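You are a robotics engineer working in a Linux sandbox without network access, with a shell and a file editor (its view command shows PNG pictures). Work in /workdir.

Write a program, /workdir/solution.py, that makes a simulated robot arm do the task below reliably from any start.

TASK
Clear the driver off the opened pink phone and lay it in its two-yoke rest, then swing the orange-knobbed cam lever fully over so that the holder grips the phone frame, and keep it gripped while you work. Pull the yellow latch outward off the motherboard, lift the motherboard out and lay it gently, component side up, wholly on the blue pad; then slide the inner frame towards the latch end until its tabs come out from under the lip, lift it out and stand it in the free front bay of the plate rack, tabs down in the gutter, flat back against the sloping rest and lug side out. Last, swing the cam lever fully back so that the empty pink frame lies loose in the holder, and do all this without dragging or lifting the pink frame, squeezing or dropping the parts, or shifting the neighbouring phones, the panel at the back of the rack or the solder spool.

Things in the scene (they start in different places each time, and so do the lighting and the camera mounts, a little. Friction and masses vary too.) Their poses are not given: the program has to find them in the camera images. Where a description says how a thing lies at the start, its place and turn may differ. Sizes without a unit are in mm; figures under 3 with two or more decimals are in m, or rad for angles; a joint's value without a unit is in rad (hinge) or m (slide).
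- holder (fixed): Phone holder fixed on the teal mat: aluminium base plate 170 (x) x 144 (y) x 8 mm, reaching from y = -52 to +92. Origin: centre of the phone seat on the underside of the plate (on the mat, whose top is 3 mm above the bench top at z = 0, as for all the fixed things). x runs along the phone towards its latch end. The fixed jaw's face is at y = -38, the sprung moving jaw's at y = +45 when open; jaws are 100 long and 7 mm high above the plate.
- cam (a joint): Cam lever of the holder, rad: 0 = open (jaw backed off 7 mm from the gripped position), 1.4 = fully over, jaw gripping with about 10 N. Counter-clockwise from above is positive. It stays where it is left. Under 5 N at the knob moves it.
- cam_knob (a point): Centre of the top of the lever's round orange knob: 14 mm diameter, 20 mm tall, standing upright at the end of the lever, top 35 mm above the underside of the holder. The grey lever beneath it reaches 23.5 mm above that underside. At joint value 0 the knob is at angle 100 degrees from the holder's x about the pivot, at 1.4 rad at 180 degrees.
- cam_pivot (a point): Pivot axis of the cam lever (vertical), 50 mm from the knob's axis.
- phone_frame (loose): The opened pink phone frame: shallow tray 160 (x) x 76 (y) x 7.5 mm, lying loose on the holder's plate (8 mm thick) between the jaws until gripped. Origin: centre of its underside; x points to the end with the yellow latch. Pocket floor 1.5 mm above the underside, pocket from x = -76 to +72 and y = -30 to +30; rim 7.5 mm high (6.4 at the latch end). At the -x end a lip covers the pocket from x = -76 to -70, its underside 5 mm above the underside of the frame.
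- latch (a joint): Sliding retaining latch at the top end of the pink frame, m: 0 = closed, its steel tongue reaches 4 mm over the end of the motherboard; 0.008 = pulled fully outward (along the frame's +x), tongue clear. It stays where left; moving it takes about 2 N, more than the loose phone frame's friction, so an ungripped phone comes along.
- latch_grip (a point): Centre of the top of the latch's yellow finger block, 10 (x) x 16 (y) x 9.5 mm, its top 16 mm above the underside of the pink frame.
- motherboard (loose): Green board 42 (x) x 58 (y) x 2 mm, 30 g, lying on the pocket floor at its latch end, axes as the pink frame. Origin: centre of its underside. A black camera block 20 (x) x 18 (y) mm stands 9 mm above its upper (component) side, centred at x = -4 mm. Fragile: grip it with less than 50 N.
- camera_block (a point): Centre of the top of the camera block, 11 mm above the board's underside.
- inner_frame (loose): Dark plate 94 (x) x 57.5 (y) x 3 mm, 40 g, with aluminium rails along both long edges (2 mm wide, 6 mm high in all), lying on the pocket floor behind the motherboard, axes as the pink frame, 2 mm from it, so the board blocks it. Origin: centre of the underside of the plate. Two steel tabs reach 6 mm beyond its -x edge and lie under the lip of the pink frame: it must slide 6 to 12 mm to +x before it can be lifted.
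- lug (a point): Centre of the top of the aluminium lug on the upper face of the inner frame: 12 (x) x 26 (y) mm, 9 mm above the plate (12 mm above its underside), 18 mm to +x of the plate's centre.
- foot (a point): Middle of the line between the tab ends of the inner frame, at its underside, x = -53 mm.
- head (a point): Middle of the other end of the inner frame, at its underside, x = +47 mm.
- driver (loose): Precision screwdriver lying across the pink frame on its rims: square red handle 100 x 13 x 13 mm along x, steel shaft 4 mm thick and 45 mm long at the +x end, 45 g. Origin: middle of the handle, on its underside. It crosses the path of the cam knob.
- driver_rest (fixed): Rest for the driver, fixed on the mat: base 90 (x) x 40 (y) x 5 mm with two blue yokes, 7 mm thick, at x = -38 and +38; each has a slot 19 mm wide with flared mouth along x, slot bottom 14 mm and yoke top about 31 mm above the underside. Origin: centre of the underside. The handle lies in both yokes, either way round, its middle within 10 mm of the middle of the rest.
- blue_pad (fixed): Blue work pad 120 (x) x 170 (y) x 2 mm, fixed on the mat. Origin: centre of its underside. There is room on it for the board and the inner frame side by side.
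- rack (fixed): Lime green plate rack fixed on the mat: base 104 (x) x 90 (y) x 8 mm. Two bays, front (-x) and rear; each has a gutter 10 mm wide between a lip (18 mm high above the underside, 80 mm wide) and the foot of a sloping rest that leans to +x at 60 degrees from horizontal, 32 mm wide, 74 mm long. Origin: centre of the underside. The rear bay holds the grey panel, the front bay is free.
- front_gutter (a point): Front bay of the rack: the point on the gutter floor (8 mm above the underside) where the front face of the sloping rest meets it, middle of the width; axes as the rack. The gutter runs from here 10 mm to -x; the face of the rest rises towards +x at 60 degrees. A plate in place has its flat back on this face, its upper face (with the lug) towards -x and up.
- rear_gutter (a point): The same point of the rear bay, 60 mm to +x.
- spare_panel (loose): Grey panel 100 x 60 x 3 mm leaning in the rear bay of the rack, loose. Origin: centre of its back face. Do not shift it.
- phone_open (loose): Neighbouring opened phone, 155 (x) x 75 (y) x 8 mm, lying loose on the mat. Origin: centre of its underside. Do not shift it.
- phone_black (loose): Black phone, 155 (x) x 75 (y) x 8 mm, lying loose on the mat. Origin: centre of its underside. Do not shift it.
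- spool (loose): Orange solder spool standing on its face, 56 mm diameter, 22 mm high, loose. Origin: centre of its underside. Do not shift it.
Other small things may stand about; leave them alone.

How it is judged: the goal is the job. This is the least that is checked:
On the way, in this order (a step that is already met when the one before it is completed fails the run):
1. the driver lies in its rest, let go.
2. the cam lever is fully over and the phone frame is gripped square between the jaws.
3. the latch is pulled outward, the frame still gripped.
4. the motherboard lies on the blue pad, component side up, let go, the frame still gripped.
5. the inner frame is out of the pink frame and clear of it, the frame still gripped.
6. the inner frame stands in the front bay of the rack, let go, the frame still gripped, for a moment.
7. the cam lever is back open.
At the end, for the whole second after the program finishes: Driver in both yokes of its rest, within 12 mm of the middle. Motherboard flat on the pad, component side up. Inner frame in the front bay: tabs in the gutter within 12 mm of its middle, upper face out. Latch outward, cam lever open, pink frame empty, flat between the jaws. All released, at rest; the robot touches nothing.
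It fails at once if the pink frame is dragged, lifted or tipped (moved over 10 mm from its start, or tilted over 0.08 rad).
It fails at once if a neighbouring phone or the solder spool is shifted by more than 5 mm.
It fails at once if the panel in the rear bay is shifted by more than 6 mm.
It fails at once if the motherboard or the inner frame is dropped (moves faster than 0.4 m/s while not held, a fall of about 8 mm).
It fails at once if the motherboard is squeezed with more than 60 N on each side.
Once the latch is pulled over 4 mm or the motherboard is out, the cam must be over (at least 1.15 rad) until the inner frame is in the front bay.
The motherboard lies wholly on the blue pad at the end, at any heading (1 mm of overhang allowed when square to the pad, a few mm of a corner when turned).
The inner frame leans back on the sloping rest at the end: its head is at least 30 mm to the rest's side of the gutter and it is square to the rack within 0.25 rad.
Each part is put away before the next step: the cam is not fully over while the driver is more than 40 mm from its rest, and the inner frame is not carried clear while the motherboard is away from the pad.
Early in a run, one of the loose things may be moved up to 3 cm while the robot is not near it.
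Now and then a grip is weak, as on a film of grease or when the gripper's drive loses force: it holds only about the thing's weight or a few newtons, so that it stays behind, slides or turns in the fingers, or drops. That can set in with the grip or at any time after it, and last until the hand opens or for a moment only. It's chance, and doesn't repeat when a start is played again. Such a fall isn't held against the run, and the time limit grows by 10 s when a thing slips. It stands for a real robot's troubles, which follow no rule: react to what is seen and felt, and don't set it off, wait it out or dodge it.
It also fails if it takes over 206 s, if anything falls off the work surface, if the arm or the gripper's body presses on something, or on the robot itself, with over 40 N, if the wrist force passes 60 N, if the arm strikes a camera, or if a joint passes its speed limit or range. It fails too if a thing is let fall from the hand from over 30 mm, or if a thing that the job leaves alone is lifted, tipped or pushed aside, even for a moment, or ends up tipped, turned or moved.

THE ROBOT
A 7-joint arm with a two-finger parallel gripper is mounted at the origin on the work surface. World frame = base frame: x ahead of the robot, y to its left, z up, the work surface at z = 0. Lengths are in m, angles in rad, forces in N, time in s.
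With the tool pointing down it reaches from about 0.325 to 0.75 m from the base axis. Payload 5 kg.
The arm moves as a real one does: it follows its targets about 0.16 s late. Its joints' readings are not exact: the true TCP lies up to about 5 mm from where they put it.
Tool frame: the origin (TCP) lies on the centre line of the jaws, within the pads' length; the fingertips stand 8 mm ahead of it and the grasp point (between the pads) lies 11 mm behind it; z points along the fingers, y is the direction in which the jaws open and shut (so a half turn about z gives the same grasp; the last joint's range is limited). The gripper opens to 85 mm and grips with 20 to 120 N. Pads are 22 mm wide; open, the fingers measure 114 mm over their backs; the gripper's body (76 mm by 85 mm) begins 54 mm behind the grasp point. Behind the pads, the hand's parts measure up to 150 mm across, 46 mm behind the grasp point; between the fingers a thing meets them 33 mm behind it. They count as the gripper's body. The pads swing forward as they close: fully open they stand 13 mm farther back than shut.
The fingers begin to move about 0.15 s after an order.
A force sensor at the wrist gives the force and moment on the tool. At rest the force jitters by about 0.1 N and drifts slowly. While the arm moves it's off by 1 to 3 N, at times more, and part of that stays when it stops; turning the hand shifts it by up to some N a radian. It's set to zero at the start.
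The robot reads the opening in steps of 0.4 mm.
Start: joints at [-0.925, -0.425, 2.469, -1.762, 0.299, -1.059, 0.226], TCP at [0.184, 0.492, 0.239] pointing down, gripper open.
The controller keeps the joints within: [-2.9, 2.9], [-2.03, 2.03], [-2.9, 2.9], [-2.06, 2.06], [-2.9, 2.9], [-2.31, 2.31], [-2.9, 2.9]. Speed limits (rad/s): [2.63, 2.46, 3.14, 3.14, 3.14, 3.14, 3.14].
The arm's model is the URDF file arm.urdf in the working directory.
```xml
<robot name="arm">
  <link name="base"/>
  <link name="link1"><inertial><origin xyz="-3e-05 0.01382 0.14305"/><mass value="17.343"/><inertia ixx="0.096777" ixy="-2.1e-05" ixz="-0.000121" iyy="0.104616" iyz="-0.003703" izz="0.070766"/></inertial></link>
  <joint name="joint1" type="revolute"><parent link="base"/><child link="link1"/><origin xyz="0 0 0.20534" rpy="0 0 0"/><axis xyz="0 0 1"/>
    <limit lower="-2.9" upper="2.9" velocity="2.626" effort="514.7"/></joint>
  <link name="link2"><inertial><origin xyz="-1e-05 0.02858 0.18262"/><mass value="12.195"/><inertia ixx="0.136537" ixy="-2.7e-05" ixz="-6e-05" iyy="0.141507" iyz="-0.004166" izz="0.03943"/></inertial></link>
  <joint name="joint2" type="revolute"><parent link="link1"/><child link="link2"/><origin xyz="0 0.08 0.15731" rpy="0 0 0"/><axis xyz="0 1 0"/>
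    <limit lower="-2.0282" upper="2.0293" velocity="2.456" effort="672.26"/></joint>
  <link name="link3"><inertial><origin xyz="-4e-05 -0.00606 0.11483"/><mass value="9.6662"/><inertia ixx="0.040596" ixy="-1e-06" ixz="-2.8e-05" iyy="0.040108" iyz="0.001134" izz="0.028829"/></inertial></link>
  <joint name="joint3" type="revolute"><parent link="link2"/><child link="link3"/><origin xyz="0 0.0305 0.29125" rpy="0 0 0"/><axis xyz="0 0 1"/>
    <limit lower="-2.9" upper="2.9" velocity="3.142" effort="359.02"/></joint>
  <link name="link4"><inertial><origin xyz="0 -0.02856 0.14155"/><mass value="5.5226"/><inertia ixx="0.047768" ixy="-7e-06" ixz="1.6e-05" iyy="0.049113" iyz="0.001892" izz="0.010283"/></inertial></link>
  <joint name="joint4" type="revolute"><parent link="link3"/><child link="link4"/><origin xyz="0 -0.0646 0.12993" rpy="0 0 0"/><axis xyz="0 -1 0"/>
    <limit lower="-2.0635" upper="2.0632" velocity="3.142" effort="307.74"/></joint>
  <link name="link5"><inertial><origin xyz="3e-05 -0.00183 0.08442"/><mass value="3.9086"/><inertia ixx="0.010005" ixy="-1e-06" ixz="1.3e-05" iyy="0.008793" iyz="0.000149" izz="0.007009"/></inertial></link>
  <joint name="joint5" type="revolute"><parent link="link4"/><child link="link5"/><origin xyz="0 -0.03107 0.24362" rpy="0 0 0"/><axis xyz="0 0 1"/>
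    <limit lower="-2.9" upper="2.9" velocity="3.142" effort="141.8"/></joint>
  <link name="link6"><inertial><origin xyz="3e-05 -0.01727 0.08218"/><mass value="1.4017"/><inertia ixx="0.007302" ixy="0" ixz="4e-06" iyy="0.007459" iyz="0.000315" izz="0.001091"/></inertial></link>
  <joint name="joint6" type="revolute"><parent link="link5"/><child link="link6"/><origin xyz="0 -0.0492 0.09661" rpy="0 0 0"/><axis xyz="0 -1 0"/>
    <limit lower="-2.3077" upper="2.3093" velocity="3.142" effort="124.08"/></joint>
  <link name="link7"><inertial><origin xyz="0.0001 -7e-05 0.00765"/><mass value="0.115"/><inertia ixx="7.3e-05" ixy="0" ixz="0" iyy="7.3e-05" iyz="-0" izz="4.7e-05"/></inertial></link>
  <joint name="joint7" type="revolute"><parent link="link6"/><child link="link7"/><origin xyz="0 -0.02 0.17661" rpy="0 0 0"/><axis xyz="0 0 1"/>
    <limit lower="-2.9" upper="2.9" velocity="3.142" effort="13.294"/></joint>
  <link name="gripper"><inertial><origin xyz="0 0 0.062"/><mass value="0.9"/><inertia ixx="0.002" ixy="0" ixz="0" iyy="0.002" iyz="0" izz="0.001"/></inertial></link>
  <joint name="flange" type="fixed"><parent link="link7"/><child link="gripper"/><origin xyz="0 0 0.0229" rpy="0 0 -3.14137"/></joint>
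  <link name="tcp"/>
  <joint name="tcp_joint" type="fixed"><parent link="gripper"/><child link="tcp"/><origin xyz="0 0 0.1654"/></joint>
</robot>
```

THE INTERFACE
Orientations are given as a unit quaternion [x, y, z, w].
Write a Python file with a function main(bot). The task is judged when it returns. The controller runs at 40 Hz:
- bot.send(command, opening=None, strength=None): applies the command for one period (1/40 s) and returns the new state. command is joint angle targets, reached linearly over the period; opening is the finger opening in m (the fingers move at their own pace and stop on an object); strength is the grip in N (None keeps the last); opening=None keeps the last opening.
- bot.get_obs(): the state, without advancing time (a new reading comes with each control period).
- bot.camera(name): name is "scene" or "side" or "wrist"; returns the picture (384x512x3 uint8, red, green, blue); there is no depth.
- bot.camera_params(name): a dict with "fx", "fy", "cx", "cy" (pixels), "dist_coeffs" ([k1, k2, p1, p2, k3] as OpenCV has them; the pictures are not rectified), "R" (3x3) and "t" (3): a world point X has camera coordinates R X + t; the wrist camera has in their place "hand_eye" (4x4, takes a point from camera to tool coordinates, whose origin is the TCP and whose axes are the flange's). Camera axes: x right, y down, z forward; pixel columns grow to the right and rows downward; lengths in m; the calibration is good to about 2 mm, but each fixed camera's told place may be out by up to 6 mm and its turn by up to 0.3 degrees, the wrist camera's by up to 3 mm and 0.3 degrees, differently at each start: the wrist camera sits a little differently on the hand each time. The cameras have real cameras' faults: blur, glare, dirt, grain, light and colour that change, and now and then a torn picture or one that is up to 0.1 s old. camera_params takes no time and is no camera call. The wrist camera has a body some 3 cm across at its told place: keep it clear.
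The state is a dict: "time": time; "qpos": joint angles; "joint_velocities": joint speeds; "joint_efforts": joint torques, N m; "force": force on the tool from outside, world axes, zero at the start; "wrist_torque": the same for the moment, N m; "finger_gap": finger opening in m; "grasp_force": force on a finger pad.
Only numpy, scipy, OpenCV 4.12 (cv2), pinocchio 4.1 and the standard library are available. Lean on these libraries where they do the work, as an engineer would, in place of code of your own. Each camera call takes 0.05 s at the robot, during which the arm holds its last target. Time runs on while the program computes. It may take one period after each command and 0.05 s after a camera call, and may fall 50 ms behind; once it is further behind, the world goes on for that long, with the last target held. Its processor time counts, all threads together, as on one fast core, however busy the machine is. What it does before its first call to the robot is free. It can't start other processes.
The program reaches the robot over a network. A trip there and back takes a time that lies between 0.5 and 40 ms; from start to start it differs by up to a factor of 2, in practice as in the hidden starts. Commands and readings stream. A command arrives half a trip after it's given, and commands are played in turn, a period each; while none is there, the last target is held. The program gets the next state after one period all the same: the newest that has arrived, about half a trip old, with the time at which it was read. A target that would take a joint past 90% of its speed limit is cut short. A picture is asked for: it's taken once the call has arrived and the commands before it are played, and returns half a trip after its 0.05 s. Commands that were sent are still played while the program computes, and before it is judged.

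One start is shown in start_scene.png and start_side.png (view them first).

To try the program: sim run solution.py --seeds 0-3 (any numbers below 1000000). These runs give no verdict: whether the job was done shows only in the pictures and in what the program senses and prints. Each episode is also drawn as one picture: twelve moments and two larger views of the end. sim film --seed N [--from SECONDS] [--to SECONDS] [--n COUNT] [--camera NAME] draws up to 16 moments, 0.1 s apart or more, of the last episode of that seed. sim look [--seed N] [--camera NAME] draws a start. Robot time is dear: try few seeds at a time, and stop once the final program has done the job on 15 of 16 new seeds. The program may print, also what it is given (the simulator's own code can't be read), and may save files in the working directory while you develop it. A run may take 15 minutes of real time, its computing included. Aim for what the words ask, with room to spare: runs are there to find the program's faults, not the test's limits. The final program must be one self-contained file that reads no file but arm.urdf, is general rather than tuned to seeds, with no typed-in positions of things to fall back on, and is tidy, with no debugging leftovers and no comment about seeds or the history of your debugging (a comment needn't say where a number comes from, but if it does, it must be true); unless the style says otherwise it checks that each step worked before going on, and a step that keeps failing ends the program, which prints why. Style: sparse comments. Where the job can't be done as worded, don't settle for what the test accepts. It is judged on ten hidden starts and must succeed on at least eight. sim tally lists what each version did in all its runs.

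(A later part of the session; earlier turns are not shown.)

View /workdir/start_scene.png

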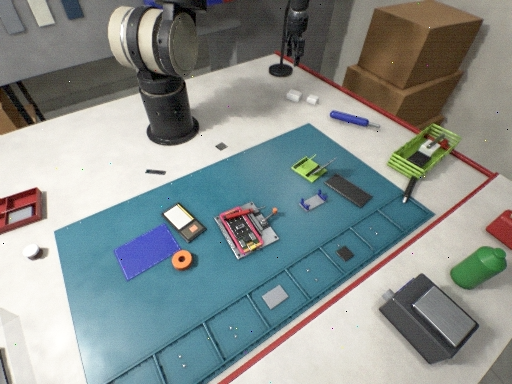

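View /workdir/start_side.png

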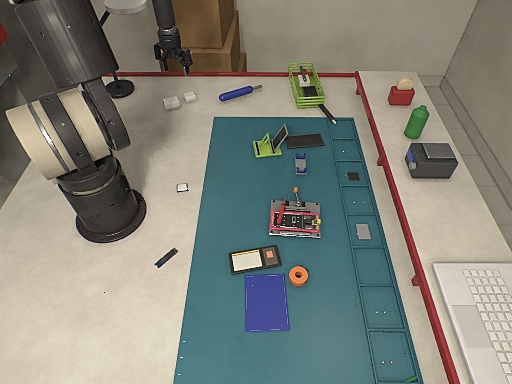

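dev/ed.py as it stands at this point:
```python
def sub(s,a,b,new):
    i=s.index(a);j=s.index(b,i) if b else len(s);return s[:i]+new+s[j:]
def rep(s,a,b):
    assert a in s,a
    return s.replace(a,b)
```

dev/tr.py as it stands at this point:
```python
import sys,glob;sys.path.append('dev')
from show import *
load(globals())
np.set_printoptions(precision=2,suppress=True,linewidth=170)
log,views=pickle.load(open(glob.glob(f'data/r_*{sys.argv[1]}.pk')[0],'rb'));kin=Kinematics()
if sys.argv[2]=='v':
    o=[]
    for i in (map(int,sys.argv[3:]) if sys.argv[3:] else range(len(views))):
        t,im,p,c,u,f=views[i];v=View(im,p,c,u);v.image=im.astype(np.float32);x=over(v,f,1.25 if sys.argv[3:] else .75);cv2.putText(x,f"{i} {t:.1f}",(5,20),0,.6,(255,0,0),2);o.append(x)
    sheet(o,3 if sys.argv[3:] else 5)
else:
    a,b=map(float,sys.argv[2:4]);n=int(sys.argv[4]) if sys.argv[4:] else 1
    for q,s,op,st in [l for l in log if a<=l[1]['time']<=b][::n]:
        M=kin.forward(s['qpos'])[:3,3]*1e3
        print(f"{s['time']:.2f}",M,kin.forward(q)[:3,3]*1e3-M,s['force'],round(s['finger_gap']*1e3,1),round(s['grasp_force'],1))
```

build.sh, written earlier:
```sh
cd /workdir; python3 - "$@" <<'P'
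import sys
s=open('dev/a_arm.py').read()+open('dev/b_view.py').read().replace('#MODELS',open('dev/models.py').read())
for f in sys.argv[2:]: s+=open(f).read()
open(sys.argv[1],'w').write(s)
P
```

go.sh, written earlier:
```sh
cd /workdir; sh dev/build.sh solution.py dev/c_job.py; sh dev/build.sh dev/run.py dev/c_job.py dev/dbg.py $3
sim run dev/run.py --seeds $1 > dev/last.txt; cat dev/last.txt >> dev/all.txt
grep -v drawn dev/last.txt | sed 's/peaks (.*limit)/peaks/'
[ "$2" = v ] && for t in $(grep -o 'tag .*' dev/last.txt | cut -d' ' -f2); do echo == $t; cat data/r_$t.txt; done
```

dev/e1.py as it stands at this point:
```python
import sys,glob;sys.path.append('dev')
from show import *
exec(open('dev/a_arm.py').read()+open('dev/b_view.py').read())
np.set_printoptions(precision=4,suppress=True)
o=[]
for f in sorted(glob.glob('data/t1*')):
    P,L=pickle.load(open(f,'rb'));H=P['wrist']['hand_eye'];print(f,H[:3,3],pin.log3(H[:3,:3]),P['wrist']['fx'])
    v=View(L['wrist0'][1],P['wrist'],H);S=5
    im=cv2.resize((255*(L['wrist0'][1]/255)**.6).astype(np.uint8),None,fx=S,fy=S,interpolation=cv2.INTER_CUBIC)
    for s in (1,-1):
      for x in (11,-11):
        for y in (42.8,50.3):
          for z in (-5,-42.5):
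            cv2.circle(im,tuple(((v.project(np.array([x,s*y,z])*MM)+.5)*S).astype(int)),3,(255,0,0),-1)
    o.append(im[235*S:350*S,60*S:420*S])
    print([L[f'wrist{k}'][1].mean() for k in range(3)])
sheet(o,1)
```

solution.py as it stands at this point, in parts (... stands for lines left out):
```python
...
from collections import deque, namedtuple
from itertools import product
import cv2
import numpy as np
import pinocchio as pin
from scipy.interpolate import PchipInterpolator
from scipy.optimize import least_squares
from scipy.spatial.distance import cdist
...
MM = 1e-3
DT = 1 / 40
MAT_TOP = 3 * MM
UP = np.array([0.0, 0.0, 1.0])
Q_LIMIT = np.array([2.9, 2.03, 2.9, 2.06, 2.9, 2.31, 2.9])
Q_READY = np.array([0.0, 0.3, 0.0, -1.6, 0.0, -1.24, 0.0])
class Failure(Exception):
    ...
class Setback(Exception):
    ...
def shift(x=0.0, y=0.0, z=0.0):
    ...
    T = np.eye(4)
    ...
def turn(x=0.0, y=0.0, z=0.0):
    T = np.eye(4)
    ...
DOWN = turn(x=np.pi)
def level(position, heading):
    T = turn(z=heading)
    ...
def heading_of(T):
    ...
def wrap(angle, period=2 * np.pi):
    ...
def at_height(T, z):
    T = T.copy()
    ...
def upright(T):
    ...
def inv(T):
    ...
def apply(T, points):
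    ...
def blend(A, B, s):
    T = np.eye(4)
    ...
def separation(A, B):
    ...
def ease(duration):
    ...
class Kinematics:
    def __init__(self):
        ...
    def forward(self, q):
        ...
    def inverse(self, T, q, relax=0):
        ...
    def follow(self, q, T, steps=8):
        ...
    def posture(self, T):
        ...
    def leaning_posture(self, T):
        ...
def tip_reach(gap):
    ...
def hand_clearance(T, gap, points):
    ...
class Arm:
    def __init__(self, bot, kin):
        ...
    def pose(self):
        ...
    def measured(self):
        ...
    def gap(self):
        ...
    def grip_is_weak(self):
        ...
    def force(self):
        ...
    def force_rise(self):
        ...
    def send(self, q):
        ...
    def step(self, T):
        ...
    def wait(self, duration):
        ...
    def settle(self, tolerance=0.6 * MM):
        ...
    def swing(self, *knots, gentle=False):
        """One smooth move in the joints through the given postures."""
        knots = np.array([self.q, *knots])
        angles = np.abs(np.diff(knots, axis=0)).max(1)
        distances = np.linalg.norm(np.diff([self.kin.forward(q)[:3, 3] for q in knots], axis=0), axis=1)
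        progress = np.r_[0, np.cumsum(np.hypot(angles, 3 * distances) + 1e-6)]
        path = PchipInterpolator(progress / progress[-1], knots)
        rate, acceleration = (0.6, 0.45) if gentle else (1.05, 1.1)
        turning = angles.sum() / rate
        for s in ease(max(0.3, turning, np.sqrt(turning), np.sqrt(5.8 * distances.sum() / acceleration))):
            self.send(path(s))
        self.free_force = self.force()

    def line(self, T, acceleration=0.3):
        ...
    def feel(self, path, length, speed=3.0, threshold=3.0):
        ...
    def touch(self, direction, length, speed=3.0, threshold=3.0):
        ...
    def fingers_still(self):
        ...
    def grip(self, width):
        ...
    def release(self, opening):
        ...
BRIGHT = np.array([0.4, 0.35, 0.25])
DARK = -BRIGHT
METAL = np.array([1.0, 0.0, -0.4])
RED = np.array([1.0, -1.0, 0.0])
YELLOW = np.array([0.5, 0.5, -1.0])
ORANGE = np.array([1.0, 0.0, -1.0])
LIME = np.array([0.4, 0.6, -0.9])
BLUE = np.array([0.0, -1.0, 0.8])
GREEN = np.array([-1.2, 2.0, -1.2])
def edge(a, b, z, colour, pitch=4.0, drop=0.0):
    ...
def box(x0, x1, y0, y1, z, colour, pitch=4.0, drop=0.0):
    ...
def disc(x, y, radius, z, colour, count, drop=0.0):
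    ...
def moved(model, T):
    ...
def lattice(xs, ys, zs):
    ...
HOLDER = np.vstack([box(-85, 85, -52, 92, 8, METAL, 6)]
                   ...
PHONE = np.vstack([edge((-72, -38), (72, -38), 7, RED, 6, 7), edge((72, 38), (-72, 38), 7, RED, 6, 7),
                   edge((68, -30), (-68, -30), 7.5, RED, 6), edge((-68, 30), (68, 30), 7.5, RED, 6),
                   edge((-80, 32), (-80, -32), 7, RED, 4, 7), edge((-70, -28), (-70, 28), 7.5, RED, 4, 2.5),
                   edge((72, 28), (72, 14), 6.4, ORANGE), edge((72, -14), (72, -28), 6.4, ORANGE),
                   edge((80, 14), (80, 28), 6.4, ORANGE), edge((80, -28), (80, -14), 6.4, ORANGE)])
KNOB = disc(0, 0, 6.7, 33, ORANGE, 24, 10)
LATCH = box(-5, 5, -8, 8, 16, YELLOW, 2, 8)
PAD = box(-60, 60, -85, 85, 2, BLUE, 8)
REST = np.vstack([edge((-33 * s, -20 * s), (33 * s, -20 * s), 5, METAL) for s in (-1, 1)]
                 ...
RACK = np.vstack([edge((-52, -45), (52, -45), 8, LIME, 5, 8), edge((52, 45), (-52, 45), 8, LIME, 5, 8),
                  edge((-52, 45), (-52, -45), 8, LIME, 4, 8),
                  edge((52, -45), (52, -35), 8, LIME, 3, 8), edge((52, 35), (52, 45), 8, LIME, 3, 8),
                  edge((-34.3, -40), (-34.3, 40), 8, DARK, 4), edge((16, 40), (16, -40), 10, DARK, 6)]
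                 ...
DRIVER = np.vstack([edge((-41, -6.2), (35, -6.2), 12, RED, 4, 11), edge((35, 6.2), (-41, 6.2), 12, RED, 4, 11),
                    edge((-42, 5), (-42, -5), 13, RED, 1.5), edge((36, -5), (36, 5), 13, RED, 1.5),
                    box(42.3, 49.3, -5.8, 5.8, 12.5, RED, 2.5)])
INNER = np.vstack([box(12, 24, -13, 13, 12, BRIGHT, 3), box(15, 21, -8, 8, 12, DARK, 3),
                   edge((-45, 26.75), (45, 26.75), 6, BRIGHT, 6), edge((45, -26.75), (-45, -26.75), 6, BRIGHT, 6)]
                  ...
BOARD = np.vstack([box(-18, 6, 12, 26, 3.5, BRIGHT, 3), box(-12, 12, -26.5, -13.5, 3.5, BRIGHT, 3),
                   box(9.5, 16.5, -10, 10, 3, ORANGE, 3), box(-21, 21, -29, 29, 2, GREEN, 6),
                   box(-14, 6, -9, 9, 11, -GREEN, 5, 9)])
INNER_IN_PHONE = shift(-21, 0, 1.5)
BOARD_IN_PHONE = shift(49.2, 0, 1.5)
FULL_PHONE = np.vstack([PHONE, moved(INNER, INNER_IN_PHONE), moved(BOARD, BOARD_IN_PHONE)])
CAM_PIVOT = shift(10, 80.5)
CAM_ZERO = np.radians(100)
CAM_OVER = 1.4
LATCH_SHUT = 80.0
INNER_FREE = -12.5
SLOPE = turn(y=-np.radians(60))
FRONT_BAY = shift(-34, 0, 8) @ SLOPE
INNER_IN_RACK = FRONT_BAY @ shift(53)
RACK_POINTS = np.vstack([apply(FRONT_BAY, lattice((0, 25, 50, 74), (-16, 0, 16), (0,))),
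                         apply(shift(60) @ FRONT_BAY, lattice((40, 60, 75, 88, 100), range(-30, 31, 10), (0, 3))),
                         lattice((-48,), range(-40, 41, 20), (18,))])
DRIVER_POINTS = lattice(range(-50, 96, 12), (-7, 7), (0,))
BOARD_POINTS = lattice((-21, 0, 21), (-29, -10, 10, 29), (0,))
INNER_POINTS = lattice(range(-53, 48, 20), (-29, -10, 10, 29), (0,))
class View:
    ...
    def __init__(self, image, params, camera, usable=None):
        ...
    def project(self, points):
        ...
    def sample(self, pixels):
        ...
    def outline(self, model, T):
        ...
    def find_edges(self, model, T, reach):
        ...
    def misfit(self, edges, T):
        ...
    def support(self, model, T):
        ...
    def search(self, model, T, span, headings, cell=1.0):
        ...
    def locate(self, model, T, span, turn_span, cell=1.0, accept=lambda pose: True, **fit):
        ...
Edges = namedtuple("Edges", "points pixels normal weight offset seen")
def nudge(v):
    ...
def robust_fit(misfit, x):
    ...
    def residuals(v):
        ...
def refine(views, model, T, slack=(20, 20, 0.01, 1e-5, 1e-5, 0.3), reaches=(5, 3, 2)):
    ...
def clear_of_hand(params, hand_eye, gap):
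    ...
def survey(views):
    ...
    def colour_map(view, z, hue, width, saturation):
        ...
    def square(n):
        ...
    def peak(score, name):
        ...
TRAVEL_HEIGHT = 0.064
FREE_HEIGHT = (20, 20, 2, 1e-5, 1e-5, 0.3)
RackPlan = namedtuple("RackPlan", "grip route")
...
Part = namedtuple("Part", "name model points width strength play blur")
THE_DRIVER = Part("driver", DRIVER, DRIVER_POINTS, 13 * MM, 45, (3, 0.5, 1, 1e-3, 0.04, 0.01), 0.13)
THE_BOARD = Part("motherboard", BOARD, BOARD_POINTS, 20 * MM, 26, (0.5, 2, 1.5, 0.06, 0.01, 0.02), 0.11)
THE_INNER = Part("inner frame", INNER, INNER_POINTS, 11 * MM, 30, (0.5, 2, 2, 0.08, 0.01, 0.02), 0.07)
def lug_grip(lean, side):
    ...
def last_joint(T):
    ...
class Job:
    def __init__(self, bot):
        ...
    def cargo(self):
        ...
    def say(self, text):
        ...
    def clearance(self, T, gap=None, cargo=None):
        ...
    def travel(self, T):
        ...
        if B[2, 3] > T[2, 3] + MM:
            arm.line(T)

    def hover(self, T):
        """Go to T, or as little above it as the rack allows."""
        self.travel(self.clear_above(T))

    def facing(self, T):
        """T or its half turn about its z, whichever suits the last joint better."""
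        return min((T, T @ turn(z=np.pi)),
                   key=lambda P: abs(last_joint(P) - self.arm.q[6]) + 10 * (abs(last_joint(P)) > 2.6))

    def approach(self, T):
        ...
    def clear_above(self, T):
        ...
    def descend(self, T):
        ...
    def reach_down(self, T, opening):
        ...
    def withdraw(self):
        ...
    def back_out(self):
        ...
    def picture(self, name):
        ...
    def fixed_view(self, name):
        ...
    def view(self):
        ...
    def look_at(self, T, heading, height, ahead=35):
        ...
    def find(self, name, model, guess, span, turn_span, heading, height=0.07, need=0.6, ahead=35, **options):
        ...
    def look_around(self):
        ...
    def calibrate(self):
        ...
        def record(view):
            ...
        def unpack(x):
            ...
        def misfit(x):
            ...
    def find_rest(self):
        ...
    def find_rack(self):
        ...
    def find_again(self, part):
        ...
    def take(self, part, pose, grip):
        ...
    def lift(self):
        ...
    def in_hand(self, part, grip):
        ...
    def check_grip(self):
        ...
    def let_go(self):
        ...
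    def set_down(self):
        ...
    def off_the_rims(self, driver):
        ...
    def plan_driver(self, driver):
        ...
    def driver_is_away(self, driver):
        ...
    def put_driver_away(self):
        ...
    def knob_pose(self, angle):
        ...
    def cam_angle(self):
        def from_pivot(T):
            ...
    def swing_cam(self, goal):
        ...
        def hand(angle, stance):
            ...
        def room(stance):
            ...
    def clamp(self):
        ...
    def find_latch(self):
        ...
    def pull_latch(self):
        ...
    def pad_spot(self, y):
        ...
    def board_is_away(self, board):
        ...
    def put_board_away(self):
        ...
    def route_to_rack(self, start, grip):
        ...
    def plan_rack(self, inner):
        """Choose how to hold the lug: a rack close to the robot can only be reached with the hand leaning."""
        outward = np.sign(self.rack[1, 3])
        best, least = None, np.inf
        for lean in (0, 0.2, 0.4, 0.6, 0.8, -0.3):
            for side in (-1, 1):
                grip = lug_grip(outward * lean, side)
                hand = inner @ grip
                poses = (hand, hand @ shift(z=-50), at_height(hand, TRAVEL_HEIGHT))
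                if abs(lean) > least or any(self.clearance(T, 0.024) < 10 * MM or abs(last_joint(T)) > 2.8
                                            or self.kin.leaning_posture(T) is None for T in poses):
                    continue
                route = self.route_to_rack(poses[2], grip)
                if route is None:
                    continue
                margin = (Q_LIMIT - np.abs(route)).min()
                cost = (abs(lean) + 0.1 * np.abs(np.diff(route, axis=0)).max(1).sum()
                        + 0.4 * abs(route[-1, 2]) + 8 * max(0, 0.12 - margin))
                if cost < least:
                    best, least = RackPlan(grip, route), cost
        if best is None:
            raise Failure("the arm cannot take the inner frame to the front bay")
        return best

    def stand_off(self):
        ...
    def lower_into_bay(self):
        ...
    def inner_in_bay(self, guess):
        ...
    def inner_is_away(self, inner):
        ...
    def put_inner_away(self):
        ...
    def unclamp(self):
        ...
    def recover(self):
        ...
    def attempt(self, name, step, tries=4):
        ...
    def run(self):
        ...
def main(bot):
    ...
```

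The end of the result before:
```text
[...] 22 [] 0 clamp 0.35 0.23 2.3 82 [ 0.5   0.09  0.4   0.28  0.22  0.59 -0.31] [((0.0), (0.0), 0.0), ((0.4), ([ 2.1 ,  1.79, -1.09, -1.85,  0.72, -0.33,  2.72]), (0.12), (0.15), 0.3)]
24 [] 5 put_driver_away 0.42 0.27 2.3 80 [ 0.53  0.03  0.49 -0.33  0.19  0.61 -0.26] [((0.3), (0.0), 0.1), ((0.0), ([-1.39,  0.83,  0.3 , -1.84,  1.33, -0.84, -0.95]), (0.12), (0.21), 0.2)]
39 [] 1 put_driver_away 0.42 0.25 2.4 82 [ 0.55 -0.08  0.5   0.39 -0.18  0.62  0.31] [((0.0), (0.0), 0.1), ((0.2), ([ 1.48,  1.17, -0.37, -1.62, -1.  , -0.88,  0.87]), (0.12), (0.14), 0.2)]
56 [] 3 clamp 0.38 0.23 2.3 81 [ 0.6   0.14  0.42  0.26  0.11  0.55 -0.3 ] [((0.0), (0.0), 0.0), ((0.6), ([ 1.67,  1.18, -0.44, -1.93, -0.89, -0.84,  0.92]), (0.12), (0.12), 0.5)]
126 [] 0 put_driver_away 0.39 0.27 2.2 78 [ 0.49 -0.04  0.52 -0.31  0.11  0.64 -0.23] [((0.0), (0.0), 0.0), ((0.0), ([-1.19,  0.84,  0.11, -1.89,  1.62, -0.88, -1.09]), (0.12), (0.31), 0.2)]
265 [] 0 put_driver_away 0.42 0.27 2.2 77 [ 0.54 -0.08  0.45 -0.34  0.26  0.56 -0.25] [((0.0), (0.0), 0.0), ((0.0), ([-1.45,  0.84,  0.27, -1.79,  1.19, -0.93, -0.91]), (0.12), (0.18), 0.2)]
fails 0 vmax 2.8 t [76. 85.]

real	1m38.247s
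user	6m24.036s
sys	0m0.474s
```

```bash
cd /workdir; python3 - <<'E'
import sys,re;sys.path.append('dev')
from ed import *
s=open('dev/a_arm.py').read()
s=sub(s,"        rate, acceleration = (0.6","            self.send(path(s))",'''        rate, acceleration = (0.7, 0.45) if gentle else (1.0, 1.1)
        turning = np.abs(path(np.linspace(0, 1, 100), 1)).max() / rate
        for s in ease(max(0.3, turning, np.sqrt(turning), np.sqrt(5.8 * distances.sum() / acceleration))):
''')
open('dev/a_arm.py','w').write(s)
s=open('dev/c_job.py').read()
s=re.sub(r"(self\.)?arm\.opening = (0\.\d+|opening)",r"self.spread(\2)",s)
s=rep(s,'''    def facing(''','''    def spread(self, opening):
        """Set the fingers, rising first if their knuckles would swing out into the rack's panel."""
        T = self.arm.pose
        while opening > self.arm.gap + 2 * MM and self.clearance(T, opening) < 17 * MM:
            T = shift(z=10) @ T
        self.arm.line(T, 0.6)
        self.arm.opening = opening

    def facing(''')
s=rep(s,"0.4 * abs(route[-1, 2])","0.8 * abs(route[-1, 2])")
open('dev/c_job.py','w').write(s)
E
sh dev/build.sh solution.py dev/c_job.py; python3 dev/dry.py 400 | cut -c1-200; sh dev/go.sh 55,15,45,50
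```

```text
0 [] 10 put_inner_away 0.42 0.24 1.9 80 [ 0.51 -0.1   0.54  0.42  0.06  0.63  0.17] [((0.0), (0.0), 0.0), ((0.4), ([ 1.38,  1.21, -0.32, -1.49, -1.07, -0.94,  0.73]), (0.12), (0.17), 0.4)]
1 [] 8 put_inner_away 0.37 0.27 1.9 79 [ 0.62 -0.07  0.44 -0.3   0.17  0.62  0.28] [((0.0), (0.0), 0.1), ((0.0), ([-1.2 ,  0.87, -0.1 , -1.91,  1.52, -1.11, -1.16]), (0.12), (0.2), 0.2)]
2 [] 10 put_inner_away 0.42 0.25 1.9 78 [ 0.51  0.09  0.5   0.37 -0.16  0.59 -0.2 ] [((0.0), (0.0), 0.0), ((0.2), ([ 1.48,  1.15, -0.4 , -1.69, -1.05, -0.81,  0.93]), (0.12), (0.15), 0.3)]
3 [] 9 put_inner_away 0.42 0.23 1.9 85 [ 0.5   0.09  0.4   0.3  -0.01  0.57 -0.28] [((0.0), (0.0), 0.0), ((0.6), ([ 1.52,  1.11, -0.2 , -1.73, -0.85, -1.18,  0.87]), (0.12), (0.13), 0.4)]
4 [] 10 put_inner_away 0.4 0.27 1.9 81 [ 0.63 -0.02  0.57 -0.23  0.06  0.54  0.27] [((0.0), (0.0), 0.0), ((0.2), ([-1.11,  0.84,  0.19, -1.88,  1.55, -0.85, -0.95]), (0.12), (0.24), 0.3)]
5 [] 9 put_inner_away 0.41 0.23 1.9 80 [ 0.6   0.02  0.39  0.29 -0.05  0.6   0.22] [((0.0), (0.0), 0.0), ((0.6), ([ 1.52,  1.11, -0.19, -1.74, -0.82, -1.2 ,  0.88]), (0.12), (0.12), 0.5)]
6 [] 10 put_inner_away 0.41 0.25 1.9 79 [ 0.6   0.09  0.42  0.4  -0.04  0.58  0.33] [((0.0), (0.0), 0.1), ((0.2), ([ 1.67,  1.12, -0.4 , -1.82, -1.09, -0.79,  1.03]), (0.12), (0.16), 0.4)]
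7 [] 8 put_inner_away 0.32 0.25 1.9 76 [ 0.55  0.03  0.54  0.35  0.25  0.53 -0.18] [((0.0), (0.0), 0.1), ((0.0), ([ 1.42,  1.19, -0.57, -1.99,  0.62,  0.65, -1.1 ]), (0.12), (0.16), 0.4)]
8 [] 8 put_inner_away 0.36 0.25 1.9 73 [ 0.63 -0.03  0.55  0.29 -0.03  0.55 -0.22] [((0.0), (0.0), 0.0), ((0.0), ([ 1.61,  1.56, -0.92, -1.87,  0.52,  0.26,  2.67]), (0.12), (0.16), 0.4)]
9 [] 10 put_inner_away 0.42 0.24 1.9 79 [ 0.52  0.05  0.4   0.42  0.14  0.6  -0.23] [((0.0), (0.0), 0.1), ((0.4), ([ 1.67,  1.12, -0.3 , -1.72, -1.01, -0.97,  0.89]), (0.12), (0.14), 0.4)]
10 [] 10 put_inner_away 0.38 0.26 1.9 85 [ 0.6  -0.02  0.49 -0.24 -0.09  0.61 -0.28] [((0.55), (0.13), 0.5), ((0.4), ([-1.19,  0.87,  0.07, -1.89,  1.41, -1.06, -0.91]), (0.12), (0.19), 0.4)]
11 [] 8 put_inner_away 0.35 0.27 1.9 81 [ 0.54  0.04  0.41 -0.42 -0.22  0.57 -0.28] [((0.0), (0.0), 0.1), ((0.0), ([-1.31,  0.87, -0.13, -1.94,  1.79, -1.04, -1.17]), (0.12), (0.31), 0.3)]
fails 0 vmax 1.9 t [79. 89.]
seed 55: stopped at 37.43 s: the arm or the gripper's body pressed on something with over 40 N (arm wrist1 on holder_c0) (37.43 s, 1.41 s of it while the program computed)
  peaks: {'wrist_N': 16.4, 'joint_speed': 0.59}
seed 15: ran (137.01 s, 1.9 s of it while the program computed)
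  peaks: {'wrist_N': 21.29, 'joint_speed': 0.59}
  printed:
      37.2 s  driver in its rest, 0.1 mm from the middle
      51.1 s  cam at 1.43 rad
      63.2 s  latch pulled from -0.1 to 8.2 mm
      78.8 s  motherboard on the pad, 26 mm inside its edge
      88.9 s  inner frame: the grip is weak
     118.3 s  inner frame in the front bay, 0.9 mm from the middle, 0.03 rad off square
     135.4 s  cam at -0.04 rad
     135.4 s  done
    tag 49_-2_78918
seed 45: ran (134.4 s, 1.88 s of it while the program computed)
  peaks: {'wrist_N': 18.68, 'joint_speed': 0.59}
  printed:
      49.8 s  driver in its rest, 0.2 mm from the middle
      63.2 s  cam at 1.41 rad
      75.3 s  latch pulled from -0.8 to 8.0 mm
      91.0 s  motherboard on the pad, 26 mm inside its edge
     115.7 s  inner frame in the front bay, 2.1 mm from the middle, 0.03 rad off square
     132.8 s  cam at -0.05 rad
     132.8 s  done
    tag 53_4_74288
seed 50: ran (122.46 s, 1.34 s of it while the program computed)
  peaks: {'wrist_N': 19.52, 'joint_speed': 0.59}
  printed:
      37.4 s  driver in its rest, 0.1 mm from the middle
      50.8 s  cam at 1.42 rad
      63.4 s  latch pulled from -0.4 to 8.0 mm
      78.8 s  motherboard on the pad, 26 mm inside its edge
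     103.5 s  inner frame in the front bay, 1.8 mm from the middle, 0.02 rad off square
     120.9 s  cam at -0.04 rad
     120.9 s  done
    tag 50_11_54362
4 run
```

```bash
cd /workdir; sim film --seed 55 --from 31 --to 37.4 --n 6 --camera side; cp $(ls -t pics/* | head -1) dev/m.png;  sim film --seed 55 --from 35 --to 37.4 --n 3 --camera scene; cp $(ls -t pics/* | head -1) dev/m2.png; python3 dev/tr.py 78918 87.2 89.5 3; sed -n '14,24p' data/r_*74288.txt; grep -A22 plan data/r_*78918.txt | head -24
```

View /workdir/dev/m.png

View /workdir/dev/m2.png

```text
picture: /workdir/pics/part_1_55.png
picture: /workdir/pics/part_2_55.png
87.20 [489.4  -28.55  30.09] [-0.13 -0.04  0.05] [-0.9   0.4  -1.19] 21.9 0.0
87.28 [489.4  -28.55  30.09] [-0.12 -0.04  0.05] [-0.84  0.35 -1.24] 17.1 0.0
87.35 [489.41 -28.57  30.11] [-0.14 -0.02  0.02] [-1.16  1.33  2.76] 10.7 22.0
87.42 [489.42 -28.59  30.13] [-0.15 -0.    0.01] [-0.95  1.17  1.74] 10.7 21.9
87.50 [489.42 -28.59  30.13] [-0.15 -0.    0.01] [-1.09  1.11  1.62] 10.7 21.9
87.58 [489.41 -28.59  30.12] [-0.11 -0.01  0.02] [-0.88  0.43  0.29] 10.7 21.7
87.65 [489.41 -28.58  30.12] [ 0.03 -0.04  0.02] [-0.86  0.31 -1.71] 11.5 9.1
87.72 [489.41 -28.58  30.12] [ 0.31 -0.09  0.02] [-0.74  0.39 -1.53] 11.5 9.1
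87.80 [489.41 -28.62  30.12] [ 0.76 -0.13  0.02] [-0.78  0.37 -1.59] 11.5 9.1
87.88 [489.43 -28.83  30.28] [ 1.33 -0.02 -0.14] [-0.78  0.47 -1.79] 11.5 9.1
87.95 [490.08 -28.98  30.53] [ 1.41  0.   -0.41] [-0.43 -0.04 -1.72] 11.5 9.1
88.03 [490.89 -29.18  30.68] [ 1.43  0.05 -0.55] [-0.64 -0.01 -1.58] 11.5 9.0
88.10 [491.58 -29.24  30.54] [ 1.63 -0.04 -0.41] [-1.06 -0.56 -1.39] 11.5 9.1
88.17 [492.29 -29.3   30.3 ] [ 1.82 -0.14 -0.18] [-0.68 -0.11 -1.61] 11.5 9.0
88.25 [493.08 -29.43  30.15] [ 1.89 -0.15 -0.03] [-1.1  -0.17 -0.4 ] 11.5 9.1
88.33 [493.9  -29.65  30.12] [ 1.83 -0.06 -0.01] [-1.49 -0.26 -0.07] 11.5 9.2
88.40 [494.76 -29.79  30.1 ] [ 1.62 -0.04  0.  ] [-1.54 -0.11 -0.47] 11.5 9.2
88.47 [495.54 -29.87  30.1 ] [ 1.33 -0.04  0.  ] [-1.38 -0.36 -0.21] 11.5 9.2
88.55 [496.21 -29.93  30.1 ] [ 1.   -0.04  0.  ] [-1.49 -0.41 -0.13] 11.5 9.4
88.62 [496.72 -29.99  30.1 ] [ 0.67 -0.01  0.  ] [-1.54 -0.01 -0.64] 11.5 9.4
88.70 [497.06 -30.03  30.1 ] [0.39 0.02 0.  ] [-1.03 -0.17 -0.41] 11.5 9.4
88.78 [497.26 -30.05  30.1 ] [0.19 0.03 0.  ] [-0.94 -0.21 -0.41] 11.5 9.4
88.85 [497.36 -30.03  30.11] [ 0.09  0.01 -0.  ] [-0.96 -0.17 -0.74] 11.5 9.3
89.11 [497.46 -29.95  30.11] [-0.01 -0.07 -0.01] [-0.74 -0.24 -1.19] 11.5 9.3
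89.18 [497.46 -29.94  30.11] [-0.01 -0.07 -0.01] [-0.75 -0.29 -1.23] 11.5 9.3
89.26 [497.47 -29.94  30.11] [-0.02 -0.08 -0.01] [-0.68 -0.1  -1.17] 16.3 0.0
89.33 [497.48 -29.92  30.11] [-0.03 -0.09 -0.01] [-0.7  -0.09 -1.38] 21.9 0.0
89.41 [497.48 -29.92  30.11] [-0.03 -0.09 -0.  ] [-0.67 -0.23 -1.36] 21.9 0.0
89.48 [497.48 -29.92  30.11] [-0.02 -0.02  0.1 ] [-0.62 -0.18 -1.3 ] 21.9 0.0
  24.2  v 9 locate REST [ 3.51  1.09  1.09 -0.   -0.   88.21] 0.91
  27.1  v 10 locate DRIVER [  6.9   12.64   0.    -0.     0.   -10.83] 0.82
  30.8    grip 11.9 21.9 [-0.35  1.06  3.78] 7.9
  32.1  v 11 in_hand [-1.72  0.49 -0.02  0.    1.53  0.37] 0.56
  41.5  v 12 in_hand [-0.57  0.05 -0.69  0.   -0.35 -0.  ] 0.57
  46.5    feel 18.01 of 21 peak 9.5
  50.0  v 13 locate DRIVER [   0.23    0.93   -0.69    0.06   -0.01 -179.39] 1.0
  50.0 driver in its rest, 0.2 mm from the middle
  53.5  v 14 locate KNOB [10.8  31.03 -0.    0.    0.   -0.  ] 0.88
  60.5    feel 3.9 of 6.5 peak 3.5
  63.4  v 15 locate KNOB [ 13.32 -31.45  -0.    -0.     0.    -0.  ] 1.0
  81.5 plan (array([ 18.  ,  -1.02,  17.38, 107.68, 107.68, -33.31]), array([ 1.43,  1.1 , -0.26, -1.85, -1.04, -1.03,  0.93]))
  84.0  v 24 locate INNER [ 0.2   1.02 -0.   -0.   -0.   -0.04] 1.0
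  87.5    grip 10.7 21.9 [-0.23  0.7   3.07] 4.8
  89.1  v 25 in_hand [ 0.37 -1.02 -0.27 -0.4  -0.07 -0.21] 0.69
  89.1 inner frame: the grip is weak
  93.7  v 26 locate INNER [  0.71  -0.84   9.24  -0.13  -1.28 -10.26] 1.0
  93.8  v 26 locate INNER [  0.75  -0.86  -4.63  -0.12  -1.34 -10.27] 1.0
  97.2 plan (array([ 18.  ,  -1.02,  17.38, 107.68, 107.68, -33.31]), array([ 1.43,  1.1 , -0.26, -1.85, -1.04, -1.03,  0.93]))
 102.9    feel None of 14 peak 0.7
 103.3    grip 10.3 21.5 [-0.47  0.75  3.27] 4.2
 104.6  v 29 in_hand [ 0.22 -0.06 -0.31 -0.34  0.37  0.33] 0.61
 108.8  v 30 locate RACK [-0.95 -1.25 -4.86  0.   -0.   -0.2 ] 0.63
 109.1  v 31 in_hand [ 0.39 -0.27 -0.38  0.09  0.75  0.22] 0.64
 112.6    feel 3.93 of 10 peak 8.1
 116.8    feel 7.47 of 14 peak 5.9
 118.5  v 32 locate INNER [ 0.53 -0.54 -1.46 -1.39  1.12  0.41] 1.0
 118.5  v 32 locate INNER [ 1.02 -0.56  0.59 -1.39  1.14  0.38] 1.0
 118.5 inner frame in the front bay, 0.9 mm from the middle, 0.03 rad off square
 125.5  v 33 locate KNOB [ 12.93 -33.19   0.    -0.    -0.    -0.  ] 0.96
 132.9    feel 3.62 of 6.5 peak 5.4
 135.5  v 34 locate KNOB [13.43 33.17  0.   -0.   -0.   -0.  ] 1.0
 135.5 cam at -0.04 rad
 135.5 done
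```

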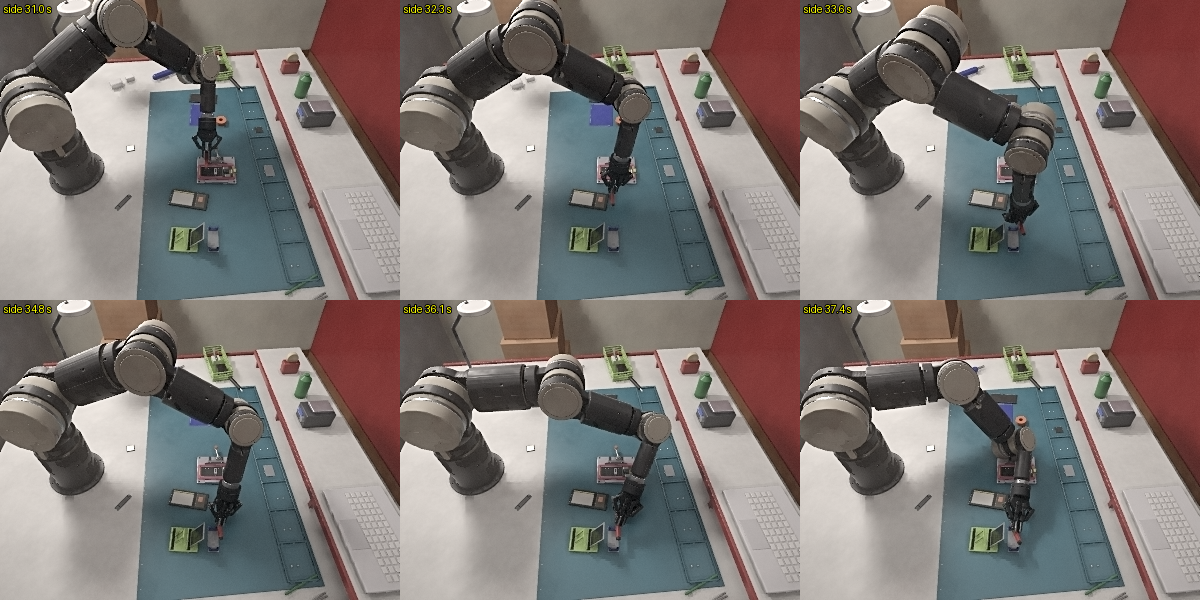

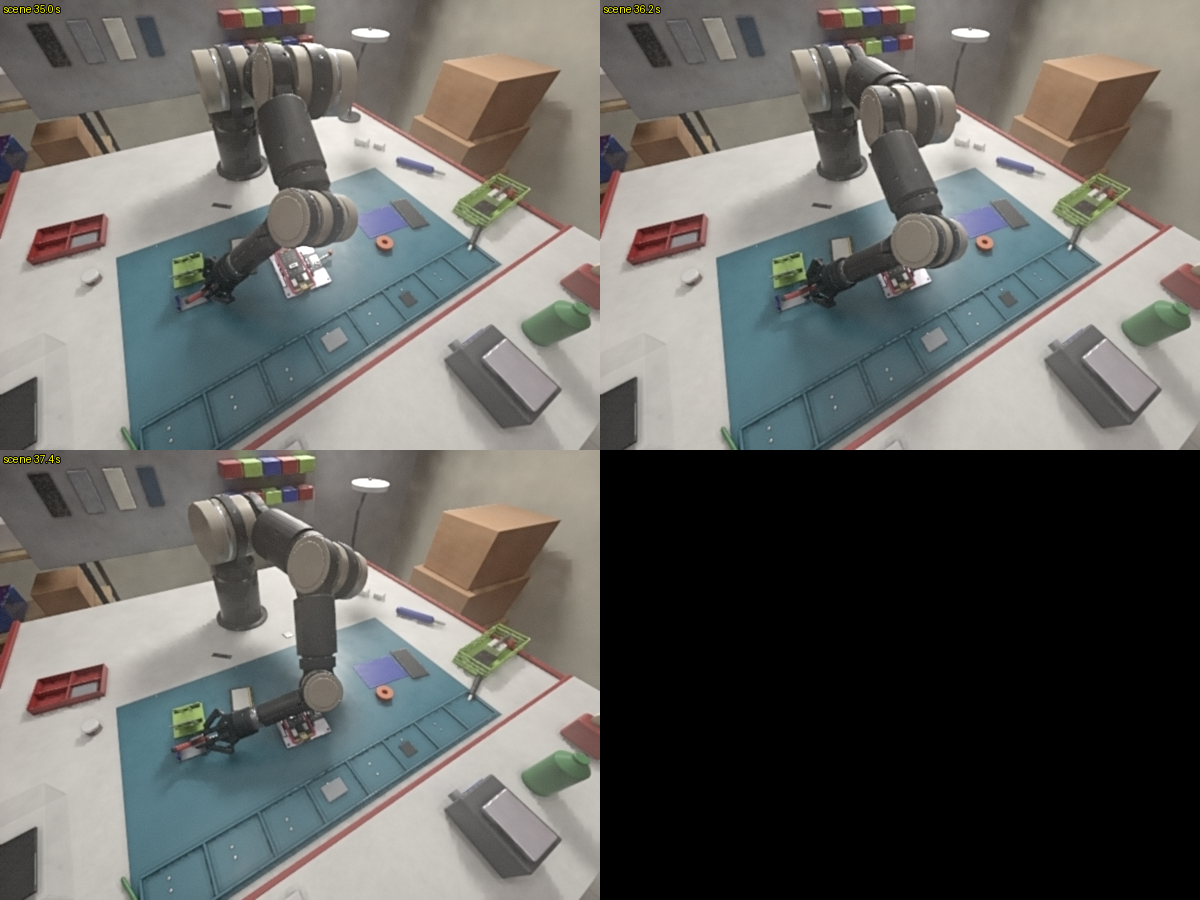

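```bash
cd /workdir; sim film --seed 55 --from 27.5 --to 37.4 --n 12 --camera wrist; cp $(ls -t pics/* | head -1) dev/m.png; python3 dev/tr.py 74288 v 11 12 13; cp dev/m.png dev/m2.png; cp $(ls -t pics/* | head -1) dev/m.png
```

View /workdir/dev/m.png

View /workdir/dev/m2.png

```text
picture: /workdir/pics/part_3_55.png
```

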